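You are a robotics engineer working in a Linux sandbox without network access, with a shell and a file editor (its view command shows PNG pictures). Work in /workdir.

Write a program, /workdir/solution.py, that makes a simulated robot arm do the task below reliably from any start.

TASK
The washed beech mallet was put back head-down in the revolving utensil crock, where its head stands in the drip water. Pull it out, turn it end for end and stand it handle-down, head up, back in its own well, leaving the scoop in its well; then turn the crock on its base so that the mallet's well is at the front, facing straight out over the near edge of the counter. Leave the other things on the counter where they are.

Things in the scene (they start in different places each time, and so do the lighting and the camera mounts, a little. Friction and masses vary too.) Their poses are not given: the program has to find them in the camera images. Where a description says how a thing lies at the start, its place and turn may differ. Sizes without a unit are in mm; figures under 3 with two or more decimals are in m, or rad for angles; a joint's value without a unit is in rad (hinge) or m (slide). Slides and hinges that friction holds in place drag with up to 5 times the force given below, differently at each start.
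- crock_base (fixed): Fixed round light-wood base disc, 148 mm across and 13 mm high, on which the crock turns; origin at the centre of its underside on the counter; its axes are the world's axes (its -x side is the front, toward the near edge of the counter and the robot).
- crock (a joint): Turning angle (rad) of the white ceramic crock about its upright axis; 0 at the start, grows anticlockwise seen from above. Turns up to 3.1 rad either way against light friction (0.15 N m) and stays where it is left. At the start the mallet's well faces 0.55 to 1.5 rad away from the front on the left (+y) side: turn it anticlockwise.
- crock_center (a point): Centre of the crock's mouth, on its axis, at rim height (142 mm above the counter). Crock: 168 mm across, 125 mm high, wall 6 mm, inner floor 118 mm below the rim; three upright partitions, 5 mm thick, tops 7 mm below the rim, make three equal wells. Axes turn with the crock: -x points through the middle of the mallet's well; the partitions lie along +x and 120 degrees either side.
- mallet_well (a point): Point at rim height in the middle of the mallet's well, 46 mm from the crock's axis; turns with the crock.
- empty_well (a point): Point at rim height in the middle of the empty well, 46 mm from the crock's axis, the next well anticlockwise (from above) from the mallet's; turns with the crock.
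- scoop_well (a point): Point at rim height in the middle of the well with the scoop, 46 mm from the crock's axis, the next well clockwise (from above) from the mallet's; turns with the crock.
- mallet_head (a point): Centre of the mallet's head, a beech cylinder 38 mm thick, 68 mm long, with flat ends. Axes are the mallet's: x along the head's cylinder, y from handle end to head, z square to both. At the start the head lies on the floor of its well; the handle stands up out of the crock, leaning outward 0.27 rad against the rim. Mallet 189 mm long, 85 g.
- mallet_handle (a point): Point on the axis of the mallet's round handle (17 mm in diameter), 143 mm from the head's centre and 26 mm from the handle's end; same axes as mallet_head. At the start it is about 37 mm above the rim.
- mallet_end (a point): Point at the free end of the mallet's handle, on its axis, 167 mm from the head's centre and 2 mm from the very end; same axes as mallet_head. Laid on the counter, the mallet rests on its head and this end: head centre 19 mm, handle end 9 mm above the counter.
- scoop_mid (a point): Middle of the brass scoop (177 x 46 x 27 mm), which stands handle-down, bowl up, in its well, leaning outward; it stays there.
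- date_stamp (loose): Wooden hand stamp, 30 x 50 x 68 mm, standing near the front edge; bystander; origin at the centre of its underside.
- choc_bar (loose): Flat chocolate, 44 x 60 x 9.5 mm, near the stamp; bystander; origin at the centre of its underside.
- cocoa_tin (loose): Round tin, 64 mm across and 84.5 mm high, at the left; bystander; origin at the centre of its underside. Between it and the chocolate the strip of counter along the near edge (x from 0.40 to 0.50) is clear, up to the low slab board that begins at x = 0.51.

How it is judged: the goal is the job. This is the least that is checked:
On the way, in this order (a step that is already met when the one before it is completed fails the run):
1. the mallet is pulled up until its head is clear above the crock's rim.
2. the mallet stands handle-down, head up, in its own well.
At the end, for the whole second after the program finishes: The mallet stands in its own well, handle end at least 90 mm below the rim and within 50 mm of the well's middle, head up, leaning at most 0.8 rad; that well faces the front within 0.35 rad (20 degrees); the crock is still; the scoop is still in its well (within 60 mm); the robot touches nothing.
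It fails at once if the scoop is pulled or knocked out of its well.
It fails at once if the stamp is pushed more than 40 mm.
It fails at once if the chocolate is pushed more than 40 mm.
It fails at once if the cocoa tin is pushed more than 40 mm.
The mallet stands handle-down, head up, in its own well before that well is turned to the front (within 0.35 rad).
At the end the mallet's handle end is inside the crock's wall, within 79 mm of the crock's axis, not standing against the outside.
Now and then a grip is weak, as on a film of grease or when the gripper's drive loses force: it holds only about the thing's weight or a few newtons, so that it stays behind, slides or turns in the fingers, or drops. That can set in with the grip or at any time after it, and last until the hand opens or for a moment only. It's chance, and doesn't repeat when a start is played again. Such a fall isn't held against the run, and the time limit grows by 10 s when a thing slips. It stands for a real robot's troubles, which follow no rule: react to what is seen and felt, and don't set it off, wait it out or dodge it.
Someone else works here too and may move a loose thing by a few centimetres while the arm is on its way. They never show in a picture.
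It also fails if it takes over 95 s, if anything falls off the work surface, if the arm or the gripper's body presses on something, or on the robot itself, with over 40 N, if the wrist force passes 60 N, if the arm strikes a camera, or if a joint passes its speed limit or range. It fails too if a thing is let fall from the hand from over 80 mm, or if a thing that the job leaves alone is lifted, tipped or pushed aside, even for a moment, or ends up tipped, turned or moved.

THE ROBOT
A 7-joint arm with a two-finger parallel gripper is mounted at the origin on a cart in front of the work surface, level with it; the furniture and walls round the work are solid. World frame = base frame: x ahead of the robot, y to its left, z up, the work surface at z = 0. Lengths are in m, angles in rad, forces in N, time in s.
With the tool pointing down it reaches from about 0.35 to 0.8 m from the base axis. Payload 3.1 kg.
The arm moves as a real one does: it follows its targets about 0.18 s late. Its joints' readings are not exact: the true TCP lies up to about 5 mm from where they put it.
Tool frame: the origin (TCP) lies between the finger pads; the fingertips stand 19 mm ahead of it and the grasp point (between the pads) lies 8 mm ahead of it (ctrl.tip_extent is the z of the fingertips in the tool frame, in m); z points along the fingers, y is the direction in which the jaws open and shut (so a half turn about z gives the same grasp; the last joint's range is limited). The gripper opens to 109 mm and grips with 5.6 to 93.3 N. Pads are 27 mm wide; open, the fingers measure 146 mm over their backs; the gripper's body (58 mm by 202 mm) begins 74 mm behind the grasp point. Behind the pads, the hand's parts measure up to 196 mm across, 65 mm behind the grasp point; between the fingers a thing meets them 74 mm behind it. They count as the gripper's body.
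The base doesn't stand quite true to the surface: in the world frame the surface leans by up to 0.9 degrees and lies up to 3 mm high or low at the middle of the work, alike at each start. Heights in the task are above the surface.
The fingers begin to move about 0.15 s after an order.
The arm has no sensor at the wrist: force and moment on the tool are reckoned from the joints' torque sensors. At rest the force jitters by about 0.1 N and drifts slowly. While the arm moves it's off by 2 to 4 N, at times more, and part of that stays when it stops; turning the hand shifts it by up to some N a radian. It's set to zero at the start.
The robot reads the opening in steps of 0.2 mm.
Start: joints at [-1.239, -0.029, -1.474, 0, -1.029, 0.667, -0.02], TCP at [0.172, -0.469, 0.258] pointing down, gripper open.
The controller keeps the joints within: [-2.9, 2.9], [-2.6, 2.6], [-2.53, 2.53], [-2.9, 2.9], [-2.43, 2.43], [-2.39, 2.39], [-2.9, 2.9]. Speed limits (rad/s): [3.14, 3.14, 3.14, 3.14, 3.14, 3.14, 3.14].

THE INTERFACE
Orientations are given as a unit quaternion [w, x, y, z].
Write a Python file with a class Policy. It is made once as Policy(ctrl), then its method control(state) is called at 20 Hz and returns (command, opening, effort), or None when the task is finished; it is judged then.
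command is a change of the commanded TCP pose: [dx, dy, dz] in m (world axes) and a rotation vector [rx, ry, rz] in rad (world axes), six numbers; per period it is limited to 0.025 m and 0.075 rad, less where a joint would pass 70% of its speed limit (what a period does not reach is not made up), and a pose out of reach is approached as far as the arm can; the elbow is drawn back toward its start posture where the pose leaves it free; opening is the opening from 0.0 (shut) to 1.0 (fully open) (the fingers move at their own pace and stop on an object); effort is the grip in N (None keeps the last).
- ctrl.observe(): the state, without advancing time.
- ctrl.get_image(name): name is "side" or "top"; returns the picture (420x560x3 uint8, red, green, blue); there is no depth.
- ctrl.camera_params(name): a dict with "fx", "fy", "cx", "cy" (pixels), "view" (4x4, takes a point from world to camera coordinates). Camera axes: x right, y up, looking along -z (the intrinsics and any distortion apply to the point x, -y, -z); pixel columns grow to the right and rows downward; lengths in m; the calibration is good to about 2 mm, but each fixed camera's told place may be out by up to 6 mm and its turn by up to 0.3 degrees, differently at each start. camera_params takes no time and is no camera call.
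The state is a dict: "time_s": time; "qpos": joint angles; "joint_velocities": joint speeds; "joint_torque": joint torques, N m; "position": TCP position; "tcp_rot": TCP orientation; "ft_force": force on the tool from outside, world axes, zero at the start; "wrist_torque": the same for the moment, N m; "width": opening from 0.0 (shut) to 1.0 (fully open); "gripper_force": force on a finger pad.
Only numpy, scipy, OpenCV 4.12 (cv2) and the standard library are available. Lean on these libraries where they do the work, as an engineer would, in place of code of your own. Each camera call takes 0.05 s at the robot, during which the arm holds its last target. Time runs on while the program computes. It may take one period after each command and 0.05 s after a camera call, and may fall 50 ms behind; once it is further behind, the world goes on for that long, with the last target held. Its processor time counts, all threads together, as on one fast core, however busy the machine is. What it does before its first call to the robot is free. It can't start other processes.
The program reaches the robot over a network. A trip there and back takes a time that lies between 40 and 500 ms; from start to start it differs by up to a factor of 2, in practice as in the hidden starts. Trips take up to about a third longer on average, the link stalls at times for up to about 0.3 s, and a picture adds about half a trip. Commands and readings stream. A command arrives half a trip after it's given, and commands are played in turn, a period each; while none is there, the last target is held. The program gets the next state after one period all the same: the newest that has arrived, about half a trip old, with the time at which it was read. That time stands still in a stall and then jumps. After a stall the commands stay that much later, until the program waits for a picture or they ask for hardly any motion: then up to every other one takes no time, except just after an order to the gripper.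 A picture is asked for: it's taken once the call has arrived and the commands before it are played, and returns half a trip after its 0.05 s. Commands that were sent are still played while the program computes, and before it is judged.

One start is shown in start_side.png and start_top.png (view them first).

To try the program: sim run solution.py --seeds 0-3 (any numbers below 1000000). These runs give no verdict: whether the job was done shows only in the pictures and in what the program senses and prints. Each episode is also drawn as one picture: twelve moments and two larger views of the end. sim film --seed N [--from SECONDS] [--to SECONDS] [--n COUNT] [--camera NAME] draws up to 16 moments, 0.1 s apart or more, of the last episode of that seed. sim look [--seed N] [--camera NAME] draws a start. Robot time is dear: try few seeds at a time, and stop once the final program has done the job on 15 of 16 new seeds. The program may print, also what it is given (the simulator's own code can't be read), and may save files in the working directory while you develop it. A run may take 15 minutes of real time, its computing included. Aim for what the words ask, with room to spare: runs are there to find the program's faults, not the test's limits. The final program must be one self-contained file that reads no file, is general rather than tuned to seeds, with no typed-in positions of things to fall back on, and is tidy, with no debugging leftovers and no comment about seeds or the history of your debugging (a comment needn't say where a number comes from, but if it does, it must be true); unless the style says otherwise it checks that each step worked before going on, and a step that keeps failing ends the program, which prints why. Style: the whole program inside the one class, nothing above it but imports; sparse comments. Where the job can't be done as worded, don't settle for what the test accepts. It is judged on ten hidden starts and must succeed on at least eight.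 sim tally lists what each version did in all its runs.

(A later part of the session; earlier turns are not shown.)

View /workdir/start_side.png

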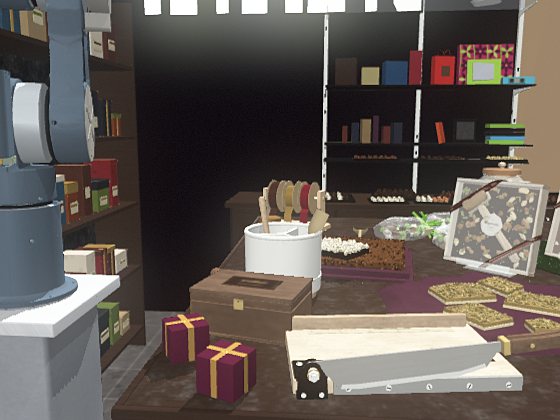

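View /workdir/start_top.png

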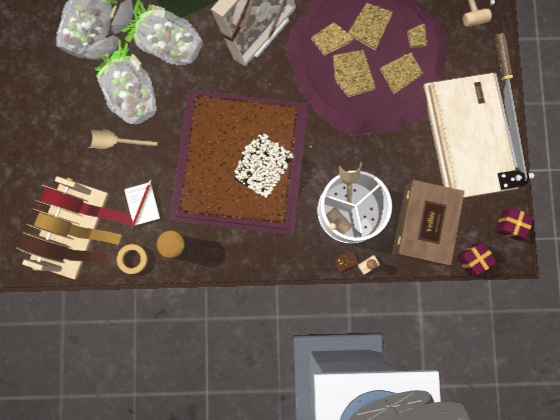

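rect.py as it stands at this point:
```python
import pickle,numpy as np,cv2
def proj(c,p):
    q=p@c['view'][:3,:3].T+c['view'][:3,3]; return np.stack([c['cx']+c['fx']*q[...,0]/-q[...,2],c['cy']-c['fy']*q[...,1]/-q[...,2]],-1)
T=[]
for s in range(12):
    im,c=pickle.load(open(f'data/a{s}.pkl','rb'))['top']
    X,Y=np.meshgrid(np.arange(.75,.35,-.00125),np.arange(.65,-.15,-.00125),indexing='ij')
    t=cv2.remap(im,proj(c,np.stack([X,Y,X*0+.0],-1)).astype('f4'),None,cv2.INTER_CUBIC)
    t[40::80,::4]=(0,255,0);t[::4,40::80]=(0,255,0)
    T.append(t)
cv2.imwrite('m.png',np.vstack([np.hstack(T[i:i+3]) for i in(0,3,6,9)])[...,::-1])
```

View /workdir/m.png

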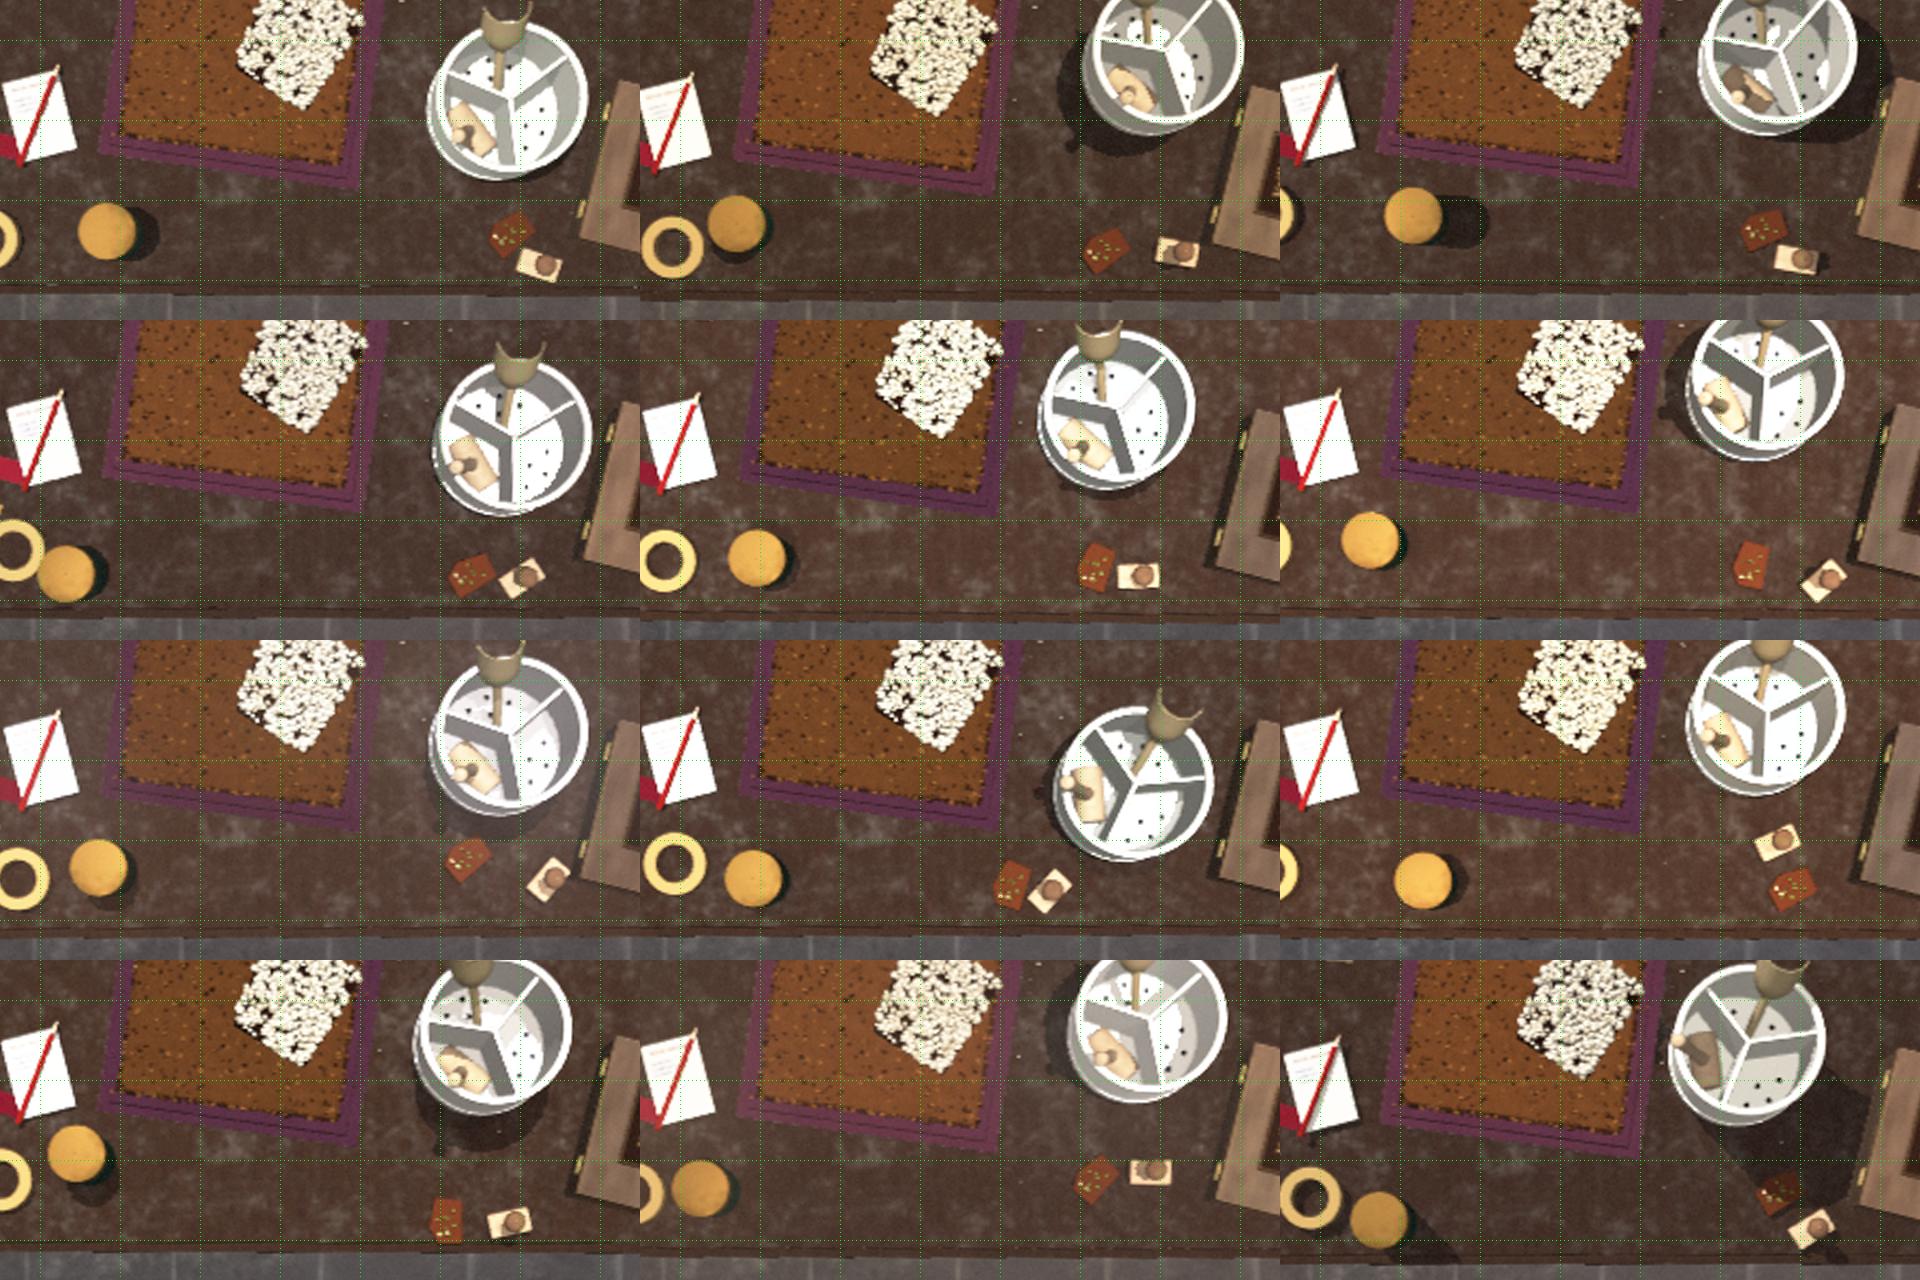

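```bash
cd /workdir; cat > solution.py <<'E'
from itertools import product

import cv2
import numpy as np
from scipy.optimize import differential_evolution
from scipy.spatial.transform import Rotation, Slerp


class Policy:
    """Lay the mallet on the counter, regrip it by the head, stand it in its well, turn the crock.

    Poses are 4x4 matrices. The mallet's frame sits in its head: x along the head,
    y from the handle's end to the head.
    """

    class Retry(Exception):
        pass

    UP = np.array([0.0, 0.0, 1.0])
    PERIOD, STROKE, GRASP_AHEAD, TRAVEL_Z = 0.05, 0.109, 0.008, 0.29
    RIM_Z, WELL_Z, OUTER_R, INNER_R, WELL_R = 0.142, 0.024, 0.084, 0.078, 0.046
    HEAD_R, HEAD_HALF, HANDLE_R, LENGTH = 0.019, 0.034, 0.0085, 0.169
    STRIP_X, SLAB_Z = (0.40, 0.50), 0.025
    THIRD = 2 * np.pi / 3
    ZOOM = 3
    HOME = np.array([-1.239, -0.029, -1.474, 0, -1.029, 0.667, -0.02])
    LIMITS = np.array([2.9, 2.6, 2.53, 2.9, 2.43, 2.39, 2.9])
    AXES = np.array([[0, 0, 1], [0, 1, 0], [0, -1, 0], [0, 0, 1], [0, -1, 0], [0, 1, 0], [0, 0, 1.0]])
    LINKS = np.array([[0, 0, 0.366], [0, 0, 0.2961], [0, 0.0171, 0], [0, 0, 0.4288],
                      [0, 0, 0.1346], [0, -0.0069, 0], [0, 0, 0.3524]])

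    def __init__(self, ctrl):
        cv2.setNumThreads(1)
        self.ctrl = ctrl
        self.head_shape = self.cylinder(self.HEAD_R, -self.HEAD_HALF, self.HEAD_HALF)[:, [2, 0, 1]]
        self.handle_shape = self.cylinder(self.HANDLE_R, -self.LENGTH, 0, 8)[:, [0, 2, 1]]
        self.cameras = {name: dict(ctrl.camera_params(name)) for name in ("top", "side")}
        self.state = ctrl.observe()
        self.target = self.tool()
        self.opening, self.effort = 1.0, 30.0
        self.images, self.background, self.bystanders = {}, {}, {}
        self.counter_z = 0.0
        self.centre = self.well_angle = self.slab = self.mallet = None
        self.script = self.run()

    def control(self, state):
        self.state = state
        return next(self.script, None)

    # ---- the job ----

    def run(self):
        failures = {}
        step = self.survey
        while step:
            try:
                step = yield from step()
            except self.Retry as reason:
                name = step.__name__
                failures[name] = failures.get(name, 0) + 1
                print(f"{self.state['time_s']:.1f} s: {name} failed: {reason}")
                yield from self.withdraw()
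                if failures[name] == 4:
                    print(f"Giving up: {name} keeps failing.")
                    return
                step = self.survey if self.mallet is None else self.take_stock
        print(f"Done: mallet head up, its well {self.turn_left():+.2f} rad from the front.")

    def survey(self):
        yield from self.look()
        self.background = dict(self.images)
        self.find_crock()
        self.find_bystanders()
        self.mallet = self.find_mallet(self.fit_head_down)
        return self.lay_down

    def take_stock(self):
        """Look from beside the crock and choose the step that comes next."""
        yield from self.travel(self.shifted(self.rim_grip(1.5 * np.pi), [0, -0.02, 0.15]))
        yield from self.look()
        self.find_well()
        self.find_bystanders()
        self.mallet = self.find_mallet(self.fit_head_up if self.head_up(self.mallet) else None)
        if self.in_place(self.mallet):
            return self.turn_crock if abs(self.turn_left()) > 0.1 else None
        return self.stand_up if self.plan_stand(self.mallet) else self.lay_down

    def lay_down(self):
        grip = self.require(self.plan_lay(self.mallet), "no clear way to take the handle")[0]
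        yield from self.inspect(self.backed(self.mallet @ grip, 0.10))
        grip = self.require(self.plan_lay(self.mallet, self.target), "the handle has moved out of reach")[0]
        yield from self.grasp(self.mallet @ grip, 0.06, 2 * self.HANDLE_R, 35)
        lift = self.lift_path(self.mallet)
        yield from self.move([m @ grip for m in lift], speed=0.11, guard=25, held=True)
        yield from self.look("top")
        self.find_bystanders()
        spots = self.spots()
        for i in np.argsort(-self.spot_merit(spots, [grip])[0])[:10]:
            path = self.lay_path(lift[-1], spots[i], grip)
            if self.reach([m @ grip for m in path], self.state["qpos"]) is not None:
                break
        else:
            yield from self.move([m @ grip for m in lift[::-1]], speed=0.08, guard=20)
            raise self.Retry("no place to lay the mallet")
        yield from self.move([m @ grip for m in path[:-1]], guard=25, held=True)
        yield from self.move([path[-1] @ grip], speed=0.05, guard=15, held=True)
        self.mallet = spots[i]
        yield from self.release(0.05)
        return self.stand_up

    def stand_up(self):
        grip = self.require(self.plan_stand(self.mallet), "no clear way to take the head")[0]
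        yield from self.inspect(self.backed(self.mallet @ grip, 0.08))
        grip, path = self.require(self.plan_stand(self.mallet, self.target), "the head has moved out of reach")
        yield from self.grasp(self.mallet @ grip, 0.096, 2 * self.HEAD_HALF, 25)
        yield from self.move([m @ grip for m in path[:-3]], guard=30, held=True)
        yield from self.settle()
        yield from self.look()
        self.calibrate()
        held = self.require(self.fit_held(self.tool() @ np.linalg.inv(grip)), "the mallet is not seen in the hand")
        grip = np.linalg.inv(held[1]) @ self.tool()
        yield from self.move([path[-4] @ grip], held=True)
        yield from self.move([m @ grip for m in path[-3:-1]], speed=0.09, guard=15, held=True)
        yield from self.move([path[-1] @ grip], speed=0.03, guard=15)
        self.mallet = path[-1]
        yield from self.release(self.STROKE)
        return self.take_stock

    def turn_crock(self):
        turn = self.turn_left()
        pinch = self.rim_grip(self.well_angle + self.THIRD, turn)
        self.opening = 0.04 / self.STROKE
        yield from self.travel(self.backed(pinch, 0.13))
        yield from self.grasp(pinch, 0.04, self.OUTER_R - self.INNER_R, 20)
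        unloaded = self.state["ft_force"].copy()
        give = np.zeros(3)
        for angle in turn * self.ease(0.6 + abs(turn) / 0.45):
            pose = self.pose(self.centre, self.spin(angle * self.UP)) @ self.shifted(pinch, -self.centre)
            outward = self.heading(self.well_angle + self.THIRD + angle)
            force = self.state["ft_force"] - unloaded
            self.require(np.linalg.norm(force) < 35, "the crock resists")
            # Yield along the radius, since the crock's axis is known only roughly.
            push = force @ outward
            give += outward * 3e-5 * (push - np.clip(push, -5, 5))
            yield self.command(self.shifted(pose, give))
        yield from self.release(0.04)
        yield from self.travel(self.shifted(self.rim_grip(1.5 * np.pi), [0, -0.02, 0.15]))
        yield from self.look("top")
        self.well_angle += turn / 2
        self.find_well()
        self.require(abs(self.turn_left()) <= 0.1, "the well is not at the front")
        return self.take_stock

    def require(self, result, reason):
        if not result:
            raise self.Retry(reason)
        return result

    def turn_left(self):
        return np.pi - self.well_angle

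    def in_crock(self, mallet):
        low = min(mallet[:3, 3], self.handle_end(mallet), key=lambda p: p[2]) - self.centre
        return np.hypot(*low[:2]) < self.OUTER_R and low[2] < self.RIM_Z - 0.01

    def head_up(self, mallet):
        return self.in_crock(mallet) and mallet[2, 1] > np.cos(0.75)

    def in_place(self, mallet):
        end = self.handle_end(mallet) - self.well_point(self.WELL_R, self.WELL_Z)
        return self.head_up(mallet) and np.hypot(*end[:2]) < 0.044 and end[2] < 0.015

    # ---- motion ----

    def tool(self):
        rot = Rotation.from_quat(np.roll(self.state["tcp_rot"], -1))
        return self.pose(self.state["position"], rot.as_matrix())

    def command(self, pose):
        step = np.r_[pose[:3, 3] - self.target[:3, 3], self.rotvec(self.target, pose)]
        self.target = pose
        return step, self.opening, self.effort

    def ease(self, duration):
        t = np.linspace(0, 1, int(duration / self.PERIOD) + 2)[1:]
        return t * t * (3 - 2 * t)

    def wait(self, duration, until=lambda: False):
        for _ in range(round(duration / self.PERIOD)):
            if until():
                return
            yield self.command(self.target)

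    def move(self, poses, speed=0.25, guard=40, held=False):
        """Pass through the poses; stop on a force above guard, or when what is held is lost."""
        poses = np.array([self.target, *poses])
        spans = [max(np.linalg.norm(b[:3, 3] - a[:3, 3]) / speed, np.linalg.norm(self.rotvec(a, b)) / 0.9, 1e-4)
                 for a, b in zip(poses, poses[1:])]
        knots = np.r_[0, np.cumsum(spans)]
        times = np.minimum(knots[-1] * self.ease(knots[-1] + 0.15), knots[-1])
        rots = Slerp(knots, Rotation.from_matrix(poses[:, :3, :3]))(times).as_matrix()
        points = np.transpose([np.interp(times, knots, x) for x in poses[:, :3, 3].T])
        unloaded = self.state["ft_force"].copy()
        trail = [self.tool()]
        for point, rot in zip(points, rots):
            trail.append(self.tool())
            if np.linalg.norm(self.state["ft_force"] - unloaded) > guard:
                yield from self.move([trail[max(len(trail) - 4, 0)]], speed=0.4, guard=np.inf)
                raise self.Retry("the hand met resistance")
            if held and self.state["width"] * self.STROKE < self.HANDLE_R:
                raise self.Retry("the mallet slipped from the fingers")
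            yield self.command(self.pose(point, rot))

    def rest(self):
        ready = self.state["time_s"] + 0.35
        yield from self.wait(2, lambda: self.state["time_s"] > ready
                             and np.abs(self.state["joint_velocities"]).max() < 0.04)

    def settle(self):
        """Come to rest and make up whatever the controller left out."""
        goal = self.target
        for _ in range(3):
            yield from self.rest()
            actual = self.tool()
            if np.linalg.norm((goal - actual)[:3, 3]) < 0.0015 and np.linalg.norm(self.rotvec(actual, goal)) < 0.01:
                return
            self.target = actual
            yield from self.move([goal])
        raise self.Retry("the arm does not reach its target")

    def travel(self, goal):
        """Cross over with an empty hand, turning it the way that keeps the joints in range."""
        start, q = self.target, self.state["qpos"]
        end = self.reach([goal])
        self.require(end is not None, "a pose is out of reach")
        shares = np.linspace(0, 1, 9)[1:-1]
        line = [self.pose(start[:3, 3] + s * (goal - start)[:3, 3], self.forward(q + s * (end - q))[0][:3, :3])
                for s in shares]
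        for height in np.linspace(0.12, self.TRAVEL_Z, 5):
            path = [self.shifted(p, self.UP * max(height - p[2, 3], 0)) for p in [start, *line, goal]]
            if self.clearance(path, self.STROKE, self.mallet).min() > 0.03:
                break
        yield from self.move([*path, goal], speed=0.3)
        yield from self.settle()

    def inspect(self, pose):
        """Take a last look at the mallet with the open hand next to it."""
        self.opening = 1.0
        yield from self.travel(pose)
        yield from self.look()
        self.calibrate()
        self.find_bystanders()
        if self.in_crock(self.mallet):
            self.mallet = self.find_mallet(self.fit_head_up if self.head_up(self.mallet) else self.fit_head_down)
        else:
            self.mallet = self.find_mallet(self.fit_lying)

    def fingers(self, gap):
        self.opening = gap / self.STROKE
        yield from self.wait(1.5, lambda: abs(self.state["width"] - self.opening) < 0.03)

    def grasp(self, pose, gap, size, effort):
        yield from self.fingers(gap)
        yield from self.move([self.backed(pose, 0.05)], guard=15)
        yield from self.move([pose], speed=0.06, guard=12)
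        yield from self.rest()
        self.opening, self.effort = 0.0, effort
        yield from self.wait(1.5, lambda: self.state["width"] * self.STROKE < size + 0.004)
        yield from self.wait(0.4)
        width = self.state["width"] * self.STROKE
        self.require(-0.004 < width - size < 0.006, f"the fingers closed to {1000 * width:.0f} mm")

    def release(self, gap):
        yield from self.rest()
        yield from self.fingers(gap)
        yield from self.wait(0.15)
        yield from self.move([self.backed(self.target, 0.06)], speed=0.12, guard=np.inf)

    def withdraw(self):
        if self.opening == 0:
            yield from self.release(min(self.state["width"] * self.STROKE + 0.035, self.STROKE))
        elif self.target[2, 3] < self.TRAVEL_Z - 0.06:
            yield from self.move([self.backed(self.target, 0.06)], speed=0.12, guard=np.inf)
        yield from self.rest()

    # ---- planning ----

    def grip(self, along, slant, side):
        """Tool pose in the mallet's frame: jaws along the head, slanted from the head toward z."""
        back = np.array([0, np.cos(slant), np.sin(slant)])
        jaw = np.array([side, 0, 0])
        point = np.array([0, -along, 0 if along else 0.006 * np.sign(slant)])
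        return self.pose(point + self.GRASP_AHEAD * back, np.c_[np.cross(back, jaw), jaw, -back])

    def rim_grip(self, angle, turn=0.0):
        jaw = self.heading(angle) * (1 if np.sin(angle + turn / 2) > 0 else -1)
        point = self.centre + self.heading(angle) * (self.INNER_R + self.OUTER_R) / 2 + self.UP * (self.RIM_Z - 0.001)
        return self.pose(point, np.c_[np.cross(self.UP, jaw), jaw, -self.UP])

    def well_point(self, radius, height):
        return self.centre + radius * self.heading(self.well_angle) + height * self.UP

    def spots(self):
        """Ways to lay the mallet along the clear strip, head toward the crock."""
        x = np.mean(self.STRIP_X) - 0.008
        last = self.bystanders["tin"][0][1] - self.LENGTH - 0.04
        return np.array([self.mallet_pose([x, y, self.counter_z + self.HEAD_R], np.pi / 2 + skew, np.pi / 2 + 0.06)
                         for y in last - np.arange(0, 0.16, 0.01) for skew in (-0.3, -0.15, 0, 0.1)])

    def spot_merit(self, spots, grips):
        """Per grip and spot: room to let go there and then to take the mallet by its head."""
        obstacles = self.obstacles()
        body = np.r_[self.head_shape[::2], np.linspace([0, 0, 0], [0, -self.LENGTH, 0], 8)]
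        room = [np.linalg.norm(self.apply(s, body)[:, None] - obstacles, axis=2).min() for s in spots]
        regrip = np.max([np.minimum(self.clearance(spots @ self.grip(0, slant, 1), 0.096), 0.035) - 0.02 * (slant - 0.8)
                         for slant in (0.8, 0.95, 1.1)], axis=0)
        let_go = [self.clearance([self.laid(s, g) @ g for s in spots], 0.05) for g in grips]
        return sum(-np.exp(-np.minimum(r, 0.05) / 0.012) for r in (room, regrip, let_go)) - 0.05 * abs(spots[:, 0, 1])

    def laid(self, spot, grip, rise=0.002, lean=None):
        """Held mallet above a spot; by default as flat as leaves the fingertips clear of the counter."""
        if lean is None:
            lean = np.pi / 2 - 0.004 / abs(grip[1, 3])
        pose = self.mallet_pose(spot[:3, 3] + rise * self.UP, np.arctan2(-spot[1, 1], -spot[0, 1]), lean)
        return pose if grip[2, 3] > 0 else pose @ np.diag([-1, 1, -1, 1])

    def lift_path(self, mallet):
        if not self.in_crock(mallet):
            return [mallet, self.shifted(mallet, 0.04 * self.UP)]
        lowest = min(mallet[2, 3] - self.HEAD_R, self.handle_end(mallet)[2])
        rise = self.counter_z + self.RIM_Z + 0.025 - lowest
        # A head that is down in the well passes best through the well's middle.
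        out = (mallet[:3, 3] - self.centre) * [1, 1, 0]
        aside = out * (self.WELL_R / np.linalg.norm(out) - 1) * (mallet[2, 1] < 0)
        return [mallet] + [self.shifted(mallet, aside + z * self.UP) for z in (min(0.015, rise), rise)]

    def lay_path(self, lifted, spot, grip):
        top = max(lifted[2, 3], self.counter_z + self.RIM_Z + self.HEAD_R + 0.025)
        lean = np.clip(np.arccos(-lifted[2, 1]), 0.3, 1.45)
        return [self.shifted(lifted, (top - lifted[2, 3]) * self.UP), self.laid(spot, grip, top - spot[2, 3], lean),
                self.laid(spot, grip, 0.045, max(lean, 0.8)), self.laid(spot, grip, 0.01, max(lean, 1.35)),
                self.laid(spot, grip)]

    def stand_path(self, mallet, twist):
        """Lift, hang above the well, lower the end toward its inner corner and lean on the rim."""
        path = self.lift_path(mallet)
        axis = np.cross(mallet[:3, 1], self.UP)
        upright = self.spin(axis / (np.linalg.norm(axis) + 1e-9) * np.arccos(mallet[2, 1])) @ mallet[:3, :3]
        for height in (0.045, self.RIM_Z + 0.03):
            z = self.counter_z + self.LENGTH + height
            if not self.in_crock(mallet) and z > mallet[2, 3] + self.LENGTH:
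                path.append(self.pose([*mallet[:2, 3], z], upright))
        tangent = self.heading(self.well_angle + np.pi / 2)
        for radius, height, lean in ((0.042, self.RIM_Z + 0.03, 0), (0.04, self.RIM_Z - 0.03, 0),
                                     (0.026, self.WELL_Z + 0.015, 0.24), (0.023, self.WELL_Z + 0.004, 0.34)):
            rot = self.spin(lean * tangent) @ self.spin(twist * self.UP) @ upright
            path.append(self.pose(self.well_point(radius, height) + self.LENGTH * rot[:, 1], rot))
        return path

    def free_grips(self, mallet, choices, gap, near):
        """Grips with room for the hand; with near, only those turned about like that pose."""
        choices = list(choices)
        grips = np.array([self.grip(*c) for c in choices])
        poses = mallet @ grips
        room = self.clearance(poses, gap)
        good = (room > 0.003) & (poses[:, 2, 2] < -0.3)
        if near is not None:
            good &= np.einsum("nij,ij->n", poses[:, :3, :3], near[:3, :3]) > 1 + 2 * np.cos(0.7)
        return [(choices[i], grips[i], room[i]) for i in np.flatnonzero(good)]

    def plan_lay(self, mallet, near=None):
        if mallet[2, 1] < -0.6:
            choices = product([0.138], np.outer([1, -1], np.arange(1.95, 2.6, 0.1)).flat, [1, -1])
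        else:
            choices = product([0.05, 0.08, 0.11, 0.14], np.outer([1, -1], [1.2, 1.57, 1.9, 2.3]).flat, [1, -1])
        options = self.free_grips(mallet, choices, 0.06, near)
        if not options:
            return None
        spots, lift = self.spots(), self.lift_path(mallet)
        merit = self.spot_merit(spots, [grip for _, grip, _ in options])
        costs = [np.exp(-room / 0.006) + 0.1 * abs(slant) + along - row.max()
                 for ((along, slant, _), _, room), row in zip(options, merit)]
        plans = []
        for i in np.argsort(costs):
            grip = options[i][1]
            path = lift + self.lay_path(lift[-1], spots[merit[i].argmax()], grip)
            q = self.reach([self.backed(mallet @ grip, 0.10), *(m @ grip for m in path)])
            if q is not None:
                plans.append((costs[i] + 0.01 * abs(q[6]), grip, path))
            if len(plans) == 2:
                break
        return min(plans, key=lambda plan: plan[0])[1:] if plans else None

    def plan_stand(self, mallet, near=None):
        if mallet[2, 1] < -0.4:
            return None
        slants = [0.8, 0.95, 1.1, 1.25] + [0.01, 0.4] * bool(mallet[2, 1] > 0.6)
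        options = self.free_grips(mallet, product([0], np.outer([1, -1], slants).flat, [1, -1]), 0.096, near)
        plans = []
        for twist in np.arange(-3, 3.1, 0.5):
            path = self.stand_path(mallet, twist)
            for (_, slant, _), grip, room in options:
                tilt = np.arccos(-(path[-1] @ grip)[2, 2])
                cost = 3 * np.exp(-room / 0.01) + 0.3 * abs(slant) + 0.2 * abs(twist) + 2 * max(tilt - 1.15, 0)
                plans.append((cost, grip, path))
        for _, grip, path in sorted(plans, key=lambda plan: plan[0])[:40]:
            poses = [m @ grip for m in path]
            if self.clearance(poses[-4:], self.STROKE).min() > 0.004:
                if self.reach([self.backed(poses[0], 0.08), *poses]) is not None:
                    return grip, path
        return None

    def obstacles(self):
        """Points on the things the hand must keep off."""
        scoop = self.centre + 0.082 * self.heading(self.well_angle - self.THIRD)
        parts = [self.centre + self.cylinder(self.OUTER_R, z, z - 0.03, 40) for z in (self.RIM_Z, 0.075)]
        parts.append(scoop + self.cylinder(0.028, 0.16, 0.19, 12))
        for place, radius, height in self.bystanders.values():
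            parts.append([*place[:2], self.counter_z] + self.cylinder(radius, height / 3, height))
        return np.vstack(parts)

    def clearance(self, poses, gap, mallet=None):
        """Distance from the fingers, body and wrist to the nearest obstacle, per tool pose."""
        poses, points = np.asarray(poses), self.obstacles()
        if mallet is not None:
            points = np.r_[points, self.apply(mallet, np.r_[self.head_shape, self.handle_shape])]
        local = ((points - poses[:, None, :3, 3]) @ poses[:, :3, :3]).astype(np.float32)
        x, y, z = abs(local[..., 0]), abs(local[..., 1]), local[..., 2]
        boxes = ((0.0135, gap / 2 + 0.0185, -0.06, 0.019), (0.029, 0.101, -0.18, -0.057), (0.04, 0.04, -0.36, -0.18))
        squares = [np.maximum(x - a, 0) ** 2 + np.maximum(y - b, 0) ** 2 + (z - np.clip(z, low, high)) ** 2
                   for a, b, low, high in boxes]
        return np.sqrt(np.min(squares, axis=(0, 2)))

    def forward(self, q):
        rot, point, axes, origins = np.eye(3), np.zeros(3), [], []
        for axis, link, angle in zip(self.AXES, self.LINKS, q):
            axes.append(rot @ axis)
            origins.append(point)
            rot = rot @ self.spin(axis * angle)
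            point = point + rot @ link
        return self.pose(point, rot), np.c_[np.cross(axes, point - origins), axes].T

    def reach(self, poses, start=None):
        """Joints at the end of a path, or None where it nears a joint limit or full stretch."""
        q = np.r_[np.arctan2(poses[0][1, 3], poses[0][0, 3]), self.HOME[1:]] if start is None else start.copy()
        if start is None:
            turn = self.forward(q)[0][:3, :3].T @ poses[0][:3, :3]
            q[6] = np.arctan2(turn[1, 0] - turn[0, 1], turn[0, 0] + turn[1, 1])
        for i, pose in enumerate(poses):
            for _ in range(25):
                now, jacobian = self.forward(q)
                error = np.r_[(pose - now)[:3, 3], self.rotvec(now, pose)]
                if np.abs(error).max() < 1e-3:
                    break
                pull = 0.3 * (self.HOME - q)
                step = pull + np.linalg.lstsq(jacobian, error - jacobian @ pull, rcond=None)[0]
                q = q + step / max(1, np.abs(step).max() / 0.3)
            else:
                return None
            if i == 0 and start is None:
                q[6] = (q[6] + np.pi) % (2 * np.pi) - np.pi
            if np.any(np.abs(q) > self.LIMITS - 0.2) or q[2] > -0.35:
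                return None
        return q

    # ---- vision ----

    def look(self, *names):
        yield self.command(self.target)
        for name in names or self.cameras:
            self.images[name] = self.ctrl.get_image(name).astype(np.float32)

    def project(self, name, points):
        cam = self.cameras[name]
        local = self.apply(cam["view"], points)
        return local[..., :2] / local[..., 2:] * [-cam["fx"], cam["fy"]] + [cam["cx"], cam["cy"]]

    def unproject(self, pixel, z):
        cam = self.cameras["top"]
        rot = cam["view"][:3, :3].T
        eye = -rot @ cam["view"][:3, 3]
        ray = rot @ [(pixel[0] - cam["cx"]) / cam["fx"], (cam["cy"] - pixel[1]) / cam["fy"], -1]
        return eye + ray * (z - eye[2]) / ray[2]

    def sample(self, image, points):
        return cv2.remap(image, self.project("top", points).astype(np.float32), None, cv2.INTER_LINEAR)

    def outline(self, name, points, zoom=1):
        return cv2.convexHull(np.rint((self.project(name, points) + 0.5) * zoom - 0.5).astype(np.int32))

    def region(self, name, points):
        return cv2.fillConvexPoly(np.zeros(self.images[name].shape[:2], np.uint8), self.outline(name, points), 1) > 0

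    def calibrate(self):
        """Shift each camera so that it sees the green finger pads where the joints put them."""
        tool, half, zoom = self.tool(), self.state["width"] * self.STROKE / 2, 4
        boxes = [(0, [-0.029, 0.029], [-0.098, 0.098], [-0.17, -0.06])]
        for side in (1, -1):
            boxes.append((1, [-0.0135, 0.0135], side * (half + np.array([0, 0.009])), [-0.027, 0.019]))
            boxes.append((0, [-0.0135, 0.0135], side * (half + np.array([0.009, 0.018])), [-0.027, 0.019]))
        boxes = [(green, self.apply(tool, np.array(list(product(*sides))))) for green, *sides in boxes]
        for name, cam in self.cameras.items():
            seen = cv2.resize(np.clip(self.images[name] @ np.float32([-0.5, 1, -0.5]), 4, 20), None, fx=zoom, fy=zoom)
            drawn = np.zeros(seen.shape, np.uint8)
            for green, corners in sorted(boxes, key=lambda b: -np.linalg.norm(self.apply(cam["view"], b[1].mean(0)))):
                cv2.fillConvexPoly(drawn, self.outline(name, corners, zoom), green)
            x, y, w, h = cv2.boundingRect(cv2.dilate(drawn, np.ones((17, 17), np.uint8)))
            slack = 8 * zoom
            window = seen[max(y - slack, 0):y + h + slack, max(x - slack, 0):x + w + slack]
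            if not w or window.shape != (h + 2 * slack, w + 2 * slack):
                continue
            template = cv2.GaussianBlur(drawn[y:y + h, x:x + w].astype(np.float32), None, 0.6 * zoom)
            _, match, _, peak = cv2.minMaxLoc(cv2.matchTemplate(window, template, cv2.TM_CCOEFF_NORMED))
            if match > 0.6:
                cam["cx"] += (peak[0] - slack) / zoom
                cam["cy"] += (peak[1] - slack) / zoom
        self.find_crock()

    def find_crock(self):
        """Axis and height from the first pictures, in which the arm hides nothing."""
        white = self.background["top"].min(axis=2)
        x, y = np.mgrid[0.35:0.85:0.001, -0.25:0.35:0.001]
        plan = self.sample(white, np.dstack([x, y, np.full_like(x, self.counter_z + self.RIM_Z)]))
        off_rim = np.hypot(*np.mgrid[-92:93, -92:93]) - 500 * (self.INNER_R + self.OUTER_R)
        ring = (abs(off_rim) < 3) - 0.4 * (abs(off_rim) < 7)
        _, _, _, (col, row) = cv2.minMaxLoc(cv2.filter2D(plan, -1, ring.astype(np.float32)))
        axis = np.array([x[row, col], y[row, col], 0])

        # The far half of the rim is the top edge of the crock's white outline in the side picture.
        heights = np.arange(-0.015, 0.015, 0.0005)
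        arc = axis + self.OUTER_R * self.heading(np.linspace(0.6, np.pi - 0.6, 40)) + self.RIM_Z * self.UP
        pixels = self.project("side", arc + heights[:, None, None] * self.UP).astype(np.float32)
        profile = cv2.remap(self.background["side"].min(axis=2), pixels, None, cv2.INTER_LINEAR).mean(axis=1)
        self.counter_z = heights[3 + np.argmax(profile[:-6] - profile[6:])]
        self.centre = axis + self.counter_z * self.UP
        if self.well_angle is None:
            self.well_angle = np.pi - (0.55 + 1.5) / 2
            self.find_well()

    def find_well(self):
        """Turn of the crock from the bright tops of its partitions, nearest the last known turn."""
        angles = self.well_angle + np.arange(-0.5, 0.5, 0.004) * self.THIRD
        spokes = (angles[:, None] + np.pi + self.THIRD * np.arange(3))[..., None]
        line = self.centre + (self.RIM_Z - 0.007) * self.UP + self.heading(spokes) * np.linspace(0.015, 0.072, 20)[:, None]
        white = self.images["top"].min(axis=2)
        left, top, right = (self.sample(white, (line + aside * self.heading(spokes + np.pi / 2)).reshape(len(angles), -1, 3))
                            for aside in (0.0055, 0, -0.0055))
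        ridge = (top - (left + right) / 2).mean(axis=1)
        best = np.argmax(ridge + 0.5 * top.mean(axis=1))
        self.require(ridge[best] > 8, "the crock's partitions are not seen")
        self.well_angle = angles[best]

    def find_bystanders(self):
        """Find each by colour and size along the near edge; one that is hidden keeps its last place."""
        cell = 0.002
        x, y = np.mgrid[0.38:0.85:cell, -0.2:0.7:cell]
        hsv = cv2.cvtColor(self.images["top"], cv2.COLOR_RGB2HSV)

        def blobs(low, high, z):
            mask = self.sample(cv2.inRange(hsv, low, high), np.dstack([x, y, np.full_like(x, self.counter_z + z)]))
            mask = cv2.morphologyEx(np.uint8(mask > 127), cv2.MORPH_OPEN, np.ones((3, 3), np.uint8))
            contours = cv2.findContours(mask, cv2.RETR_EXTERNAL, cv2.CHAIN_APPROX_NONE)[0]
            return mask, [np.float32(c[:, 0, ::-1] * cell + [x[0, 0], y[0, 0]]) for c in contours]

        lid = blobs((28, 0.45, 110), (48, 0.85, 256), 0.0845)[0] * (x < 0.58)
        depth = cv2.distanceTransform(cv2.morphologyEx(lid, cv2.MORPH_CLOSE, np.ones((3, 3), np.uint8)), cv2.DIST_L2, 5)
        if depth.max() * cell > 0.024:
            self.bystanders["tin"] = (np.array([x.flat[depth.argmax()], y.flat[depth.argmax()]]), 0.034, 0.0845)
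        self.require("tin" in self.bystanders, "the cocoa tin is not seen")
        for name, low, high, size, height in (("chocolate", (5, 0.5, 60), (25, 0.9, 200), 0.033, 0.01),
                                              ("stamp", (12, 0.12, 135), (55, 0.55, 256), 0.029, 0.068)):
            circles = [cv2.minEnclosingCircle(c) for c in blobs(low, high, height / 3)[1] if cv2.contourArea(c) > 6e-4]
            circles = [(abs(r - size), p) for p, r in circles if abs(r - size) < 0.01 and p[0] < 0.53
                       and self.OUTER_R + 0.01 < np.linalg.norm(p - self.centre[:2]) < 0.32]
            if circles:
                self.bystanders[name] = (np.array(min(circles)[1]), size, height)
        if self.slab is None:
            boards = [cv2.convexHull(c) for c in blobs((270, 0.25, 40), (350, 0.9, 220), 0.01)[1]
                      if c[:, 1].mean() > self.centre[1]]
            self.slab = max(boards, key=cv2.contourArea, default=None)

    def ground(self, point):
        inside = -1 if self.slab is None else cv2.pointPolygonTest(self.slab, (point[0], point[1]), True)
        return self.counter_z + self.SLAB_Z * np.clip(inside / 0.025, 0, 1)

    def evidence(self, name):
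        """Per pixel: +1 where the mallet shows, -1 where it is not, 0 where it could be hidden."""
        image = self.images[name]
        hue, saturation, value = cv2.split(cv2.cvtColor(image, cv2.COLOR_RGB2HSV))
        wood = (np.interp(hue, [18, 24, 38, 44], [0, 1, 1, 0]) + (value > 245) * (hue > 38) * (hue < 62)).clip(0, 1)
        wood *= np.interp(saturation, [0.08, 0.2, 0.42, 0.5], [0, 1, 1, 0]) * np.interp(value, [70, 110], [0, 1])
        change = cv2.blur(image - self.background[name], (2, 2))
        changed = np.abs(change).max(axis=2) > 14
        mouth = self.region(name, self.centre + self.cylinder(self.INNER_R, self.RIM_Z, self.RIM_Z, 40))
        wall = self.region(name, self.centre + self.cylinder(self.OUTER_R, 0, self.RIM_Z, 40)) & ~mouth
        above = self.region(name, self.centre + self.cylinder(0.1, self.RIM_Z, 0.21, 40))
        robot = changed & ((hue > 70) & (hue < 250) | (saturation < 0.08)) & (value > 55) & ~(mouth & (saturation < 0.1))
        return np.float32(wood * np.where(changed | mouth, 1, 0.5 * above) - (1 - wood) * ~(wall | robot))

    def fit(self, model, bounds, guess=None, rounds=30):
        """Best (score, pose, agreement) of a family of mallet poses; model gives a pose and its penalty."""
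        maps = {name: cv2.resize(self.evidence(name), None, fx=self.ZOOM, fy=self.ZOOM) for name in self.cameras}

        def covered(name, pose):
            parts = [self.outline(name, self.apply(pose, s), self.ZOOM) for s in (self.head_shape, self.handle_shape)]
            x, y, w, h = cv2.boundingRect(np.vstack(parts))
            x, y = max(x, 0), max(y, 0)
            patch = maps[name][y:y + h, x:x + w]
            mask = np.zeros(patch.shape, np.uint8)
            for part in parts if patch.size else ():
                cv2.fillConvexPoly(mask, part - np.int32([x, y]), 1)
            return patch[mask.view(bool)]

        def cost(params):
            pose, penalty = model(*params)
            # From the side, things on the counter may hide the mallet altogether.
            return penalty - (covered("top", pose).sum() + max(covered("side", pose).sum(), 0)) / self.ZOOM ** 2

        best = differential_evolution(cost, bounds, x0=guess, popsize=8, maxiter=rounds, tol=0.002,
                                      recombination=0.9, mutation=(0.4, 0.9), polish=False, seed=0)
        pose = model(*best.x)[0]
        views = [covered(name, pose) for name in self.cameras]
        return -best.fun, pose, max(v.sum() / (np.abs(v).sum() + 30 * self.ZOOM ** 2) for v in views)

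    def well_gap(self, point, angle):
        """Distance from a point to the nearest wall of the well that faces angle."""
        offset = point - self.centre
        partitions = self.heading(angle + np.array([1, -1]) * np.pi / 6) @ offset - 0.0025
        return min(self.INNER_R - np.hypot(*offset[:2]), *partitions)

    def unsupported(self, pose, angle):
        """Penalty for a standing mallet whose handle does not rest on an edge of its well."""
        crossing = pose[:3, 3] + pose[:3, 1] * (self.counter_z + self.RIM_Z - 0.003 - pose[2, 3]) / pose[2, 1]
        return 3000 * abs(self.well_gap(crossing, angle) - self.HANDLE_R)

    def fit_head_down(self, well=0):
        angle = self.well_angle + well * self.THIRD

        def model(radius, around, rise, skew, lean, roll):
            head = self.centre + radius * self.heading(angle + around) + (self.WELL_Z + self.HEAD_R + rise) * self.UP
            pose = self.mallet_pose(head, angle + skew, lean)
            pose[:3, :3] = self.spin(roll * self.heading(angle + skew)) @ pose[:3, :3]
            return pose, self.unsupported(pose, angle) + 1500 * rise + 200 * abs(roll)

        bounds = [(0.03, 0.058), (-0.35, 0.35), (0, 0.03), (-0.6, 0.6), (-0.4, 0.4), (-0.3, 0.3)]
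        return self.fit(model, bounds, [0.043, 0, 1e-4, 0, 0.27, 0])

    def fit_head_up(self, well=0):
        angle = self.well_angle + well * self.THIRD
        frame = self.spin(angle * self.UP)

        def model(end_x, end_y, head_x, head_y, twist):
            end = self.centre + frame @ [end_x, end_y, self.WELL_Z]
            span = frame @ [head_x - end_x, head_y - end_y, 0]
            lean = np.arcsin(min(np.linalg.norm(span) / self.LENGTH, 0.9))
            axis = np.array([-span[1], span[0], 0]) / (np.linalg.norm(span) + 1e-9)
            rot = self.spin(lean * axis) @ self.mallet_pose(end, angle + twist, np.pi)[:3, :3]
            pose = self.pose(end + self.LENGTH * rot[:, 1], rot)
            return pose, self.unsupported(pose, angle) + 10000 * max(self.HANDLE_R - self.well_gap(end, angle), 0)

        return self.fit(model, [(0.01, 0.07), (-0.055, 0.055), (-0.02, 0.1), (-0.09, 0.09), (-1.8, 1.8)],
                        [0.02, 0, 0.083, 0, 0], 40)

    def fit_held(self, expected):
        def model(*params):
            return expected @ self.pose(params[:3], self.spin([params[3], 0, params[4]])), 500 * np.linalg.norm(params[:3])

        found = self.fit(model, [(-0.003, 0.003), (-0.025, 0.01), (-0.02, 0.02), (-1.2, 1.2), (-0.03, 0.03)], np.zeros(5))
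        return found if found[2] > 0.4 else None

    def new_wood(self):
        """Pixels of the largest patch of beech that has appeared in the top picture."""
        brighter = (self.images["top"] - self.background["top"]).max(axis=2) > 14
        crock = self.region("top", self.centre + self.cylinder(self.OUTER_R, 0, self.RIM_Z))
        mask = np.uint8((self.evidence("top") > 0.6) & (brighter | crock))
        _, labels, stats, _ = cv2.connectedComponentsWithStats(cv2.morphologyEx(mask, cv2.MORPH_CLOSE, np.ones((3, 3))))
        self.require(len(stats) > 1, "the mallet is not seen")
        return np.uint8(labels == 1 + stats[1:, cv2.CC_STAT_AREA].argmax())

    def fit_lying(self):
        patch = self.new_wood()
        thickest = cv2.minMaxLoc(cv2.GaussianBlur(np.float32(patch), None, 5))[3]
        head = self.unproject(thickest, self.counter_z + self.HEAD_R)
        toward = self.unproject(np.argwhere(patch).mean(axis=0)[::-1], head[2]) - head
        angle = np.arctan2(toward[1], toward[0])

        def model(dx, dy, skew):
            point = head + [dx, dy, 0]
            point[2] = self.ground(point) + self.HEAD_R
            end_z = self.ground(point + self.LENGTH * self.heading(angle + skew)) + self.HANDLE_R
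            return self.mallet_pose(point, angle + skew, np.arccos((end_z - point[2]) / self.LENGTH)), 0

        return self.fit(model, [(-0.025, 0.025), (-0.025, 0.025), (-np.pi, np.pi)], np.zeros(3))

    def fit_anyhow(self):
        u, v = cv2.minMaxLoc(cv2.GaussianBlur(np.float32(self.new_wood()), None, 5))[3]

        def model(du, dv, z, angle, lean, roll):
            pose = self.mallet_pose(self.unproject((u + du, v + dv), self.counter_z + z), angle, lean)
            buried = max(self.counter_z - self.handle_end(pose)[2], 0)
            return pose @ self.pose([0, 0, 0], self.spin([0, roll, 0])), 60 + 10000 * buried + 20 * abs(roll)

        return self.fit(model, [(-8, 8), (-8, 8), (self.HEAD_R, 0.2), (-4, 4), (0, np.pi), (-1.6, 1.6)], rounds=60)

    def find_mallet(self, expected=None):
        found = expected() if expected else None
        if not found or found[2] < 0.65:
            fits = [fit(well) for fit in (self.fit_head_down, self.fit_head_up) for well in (0, 1)]
            found = max([*fits, self.fit_lying(), self.fit_anyhow()], key=lambda f: f[0])
        self.require(found[2] > 0.4, "the mallet is not seen")
        return found[1]

    # ---- geometry ----

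    def mallet_pose(self, head, angle, lean):
        """Head level, handle leaning from straight up toward the compass angle."""
        x = self.heading(angle + np.pi / 2)
        out = self.heading(angle)
        y = -np.cos(lean) * self.UP - np.sin(lean) * out
        z = np.sin(lean) * self.UP - np.cos(lean) * out
        return self.pose(head, np.transpose([x, y, z]))

    def handle_end(self, mallet):
        return mallet[:3, 3] - self.LENGTH * mallet[:3, 1]

    def cylinder(self, radius, low, high, count=16):
        ring = radius * self.heading(np.linspace(0, 2 * np.pi, count, endpoint=False))
        return np.r_[ring + low * self.UP, ring + high * self.UP]

    def shifted(self, pose, offset):
        return self.pose(pose[:3, 3] + offset, pose[:3, :3])

    def backed(self, pose, distance):
        return self.shifted(pose, -distance * pose[:3, 2])

    @staticmethod
    def pose(point, rot):
        pose = np.eye(4)
        pose[:3, :3], pose[:3, 3] = rot, point
        return pose

    @staticmethod
    def apply(pose, points):
        return points @ pose[:3, :3].T + pose[:3, 3]

    @staticmethod
    def heading(angle):
        unit = np.zeros(np.shape(angle) + (3,))
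        unit[..., 0], unit[..., 1] = np.cos(angle), np.sin(angle)
        return unit

    @staticmethod
    def spin(rotvec):
        return cv2.Rodrigues(np.asarray(rotvec, float))[0]

    @staticmethod
    def rotvec(start, end):
        return Rotation.from_matrix(end[:3, :3] @ start[:3, :3].T).as_rotvec()
E
cat > off.py <<'E'
import pickle,numpy as np,cv2,time
from solution import Policy
np.set_printoptions(precision=3,suppress=True,linewidth=170)
class C:
    def __init__(s,d): s.d=d
    def camera_params(s,n): return s.d[n][1]
    def get_image(s,n): return s.d[n][0]
    def observe(s): return s.d['st']
def tile(p,n,pose,at,ev=False,z=4,w=60):
    im=p.images[n] if not ev else np.dstack([p.evidence(n)*127+128]*3)
    t=cv2.resize(im,None,fx=z,fy=z,interpolation=cv2.INTER_CUBIC).clip(0,255).astype('u1')
    if pose is not None:
        for s in(p.head_shape,p.handle_shape): cv2.polylines(t,[p.outline(n,p.apply(pose,s),z)],True,(255,0,0))
    cv2.polylines(t,[p.outline(n,p.centre+p.cylinder(.084,.142,.142,40),z)],True,(0,160,0))
    for k in range(3): cv2.polylines(t,[p.outline(n,p.centre+[0,0,.135]+np.outer([0,.078],p.heading(p.well_angle+np.pi+k*p.THIRD)),z)],True,(0,0,255))
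    u,v=(p.project(n,at)*z).astype(int); t=np.pad(t,((w*z,w*z),(w*z,w*z),(0,0)))
    return t[v:v+2*w*z,u:u+2*w*z]
def mont(T,k=4,f='m.png'):
    T=T+[T[0]*0]*(-len(T)%k); cv2.imwrite(f,np.vstack([np.hstack(T[i:i+k]) for i in range(0,len(T),k)])[...,::-1])
if __name__=='__main__':
    T=[]
    for s in range(12):
        p=Policy(C(pickle.load(open(f'data/a{s}.pkl','rb')))); t=time.time(); list(p.survey()); t1=time.time()
        f=p.fit_head_down(); m=f[1]
        t2=time.time();pl=p.plan_lay(m);t3=time.time()
        print(s,p.centre,round(np.pi-p.well_angle,2),'score',round(f[0]),round(f[2],2),p.spin(-p.well_angle*p.UP)@(m[:3,3]-p.centre),p.spin(-p.well_angle*p.UP)@-m[:3,1],{k:v[0] for k,v in p.bystanders.items()},round(t1-t,2),round(t3-t2,2))
        if pl:
            g,path=pl; sp=p.spots(); spot=sp[p.spot_merit(sp,[g])[0].argmax()]; t=time.time(); ps=p.plan_stand(spot)
            print('   tilt',np.arccos(-(m@g)[2,2]).round(2),'spot',spot[:3,3],spot[:3,1],'clear',p.clearance([m@g,path[-1]@g],.05),p.reach([m@g]),p.reach([x@g for x in path]))
            if ps: g,path=ps; print('   stand',np.arccos([-(x@g)[2,2] for x in (path[0],path[-1])]),p.clearance([path[0]@g,path[-1]@g],.1),p.reach([path[0]@g]),p.reach([x@g for x in path]),round(time.time()-t,2))
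        at=p.centre+[0,0,.13]
        if s in(0,1,2,7,10,11): T+=[tile(p,n,m,at,e,3,52) for n in('top','side') for e in(0,1)]
    mont(T,4)
    L,P=pickle.load(open('probe.pkl','rb'))
    for d in P[1:]:
        p=Policy(C(P[0])); list(p.survey()); p.ctrl.d=d; p.state=d['st']; list(p.look()); p.calibrate()
        print([(n,p.cameras[n]['cx']-d[n][1]['cx'],p.cameras[n]['cy']-d[n][1]['cy']) for n in p.cameras],p.centre,p.reach([p.tool()]),d['st']['qpos'])
E
python3 off.py
```

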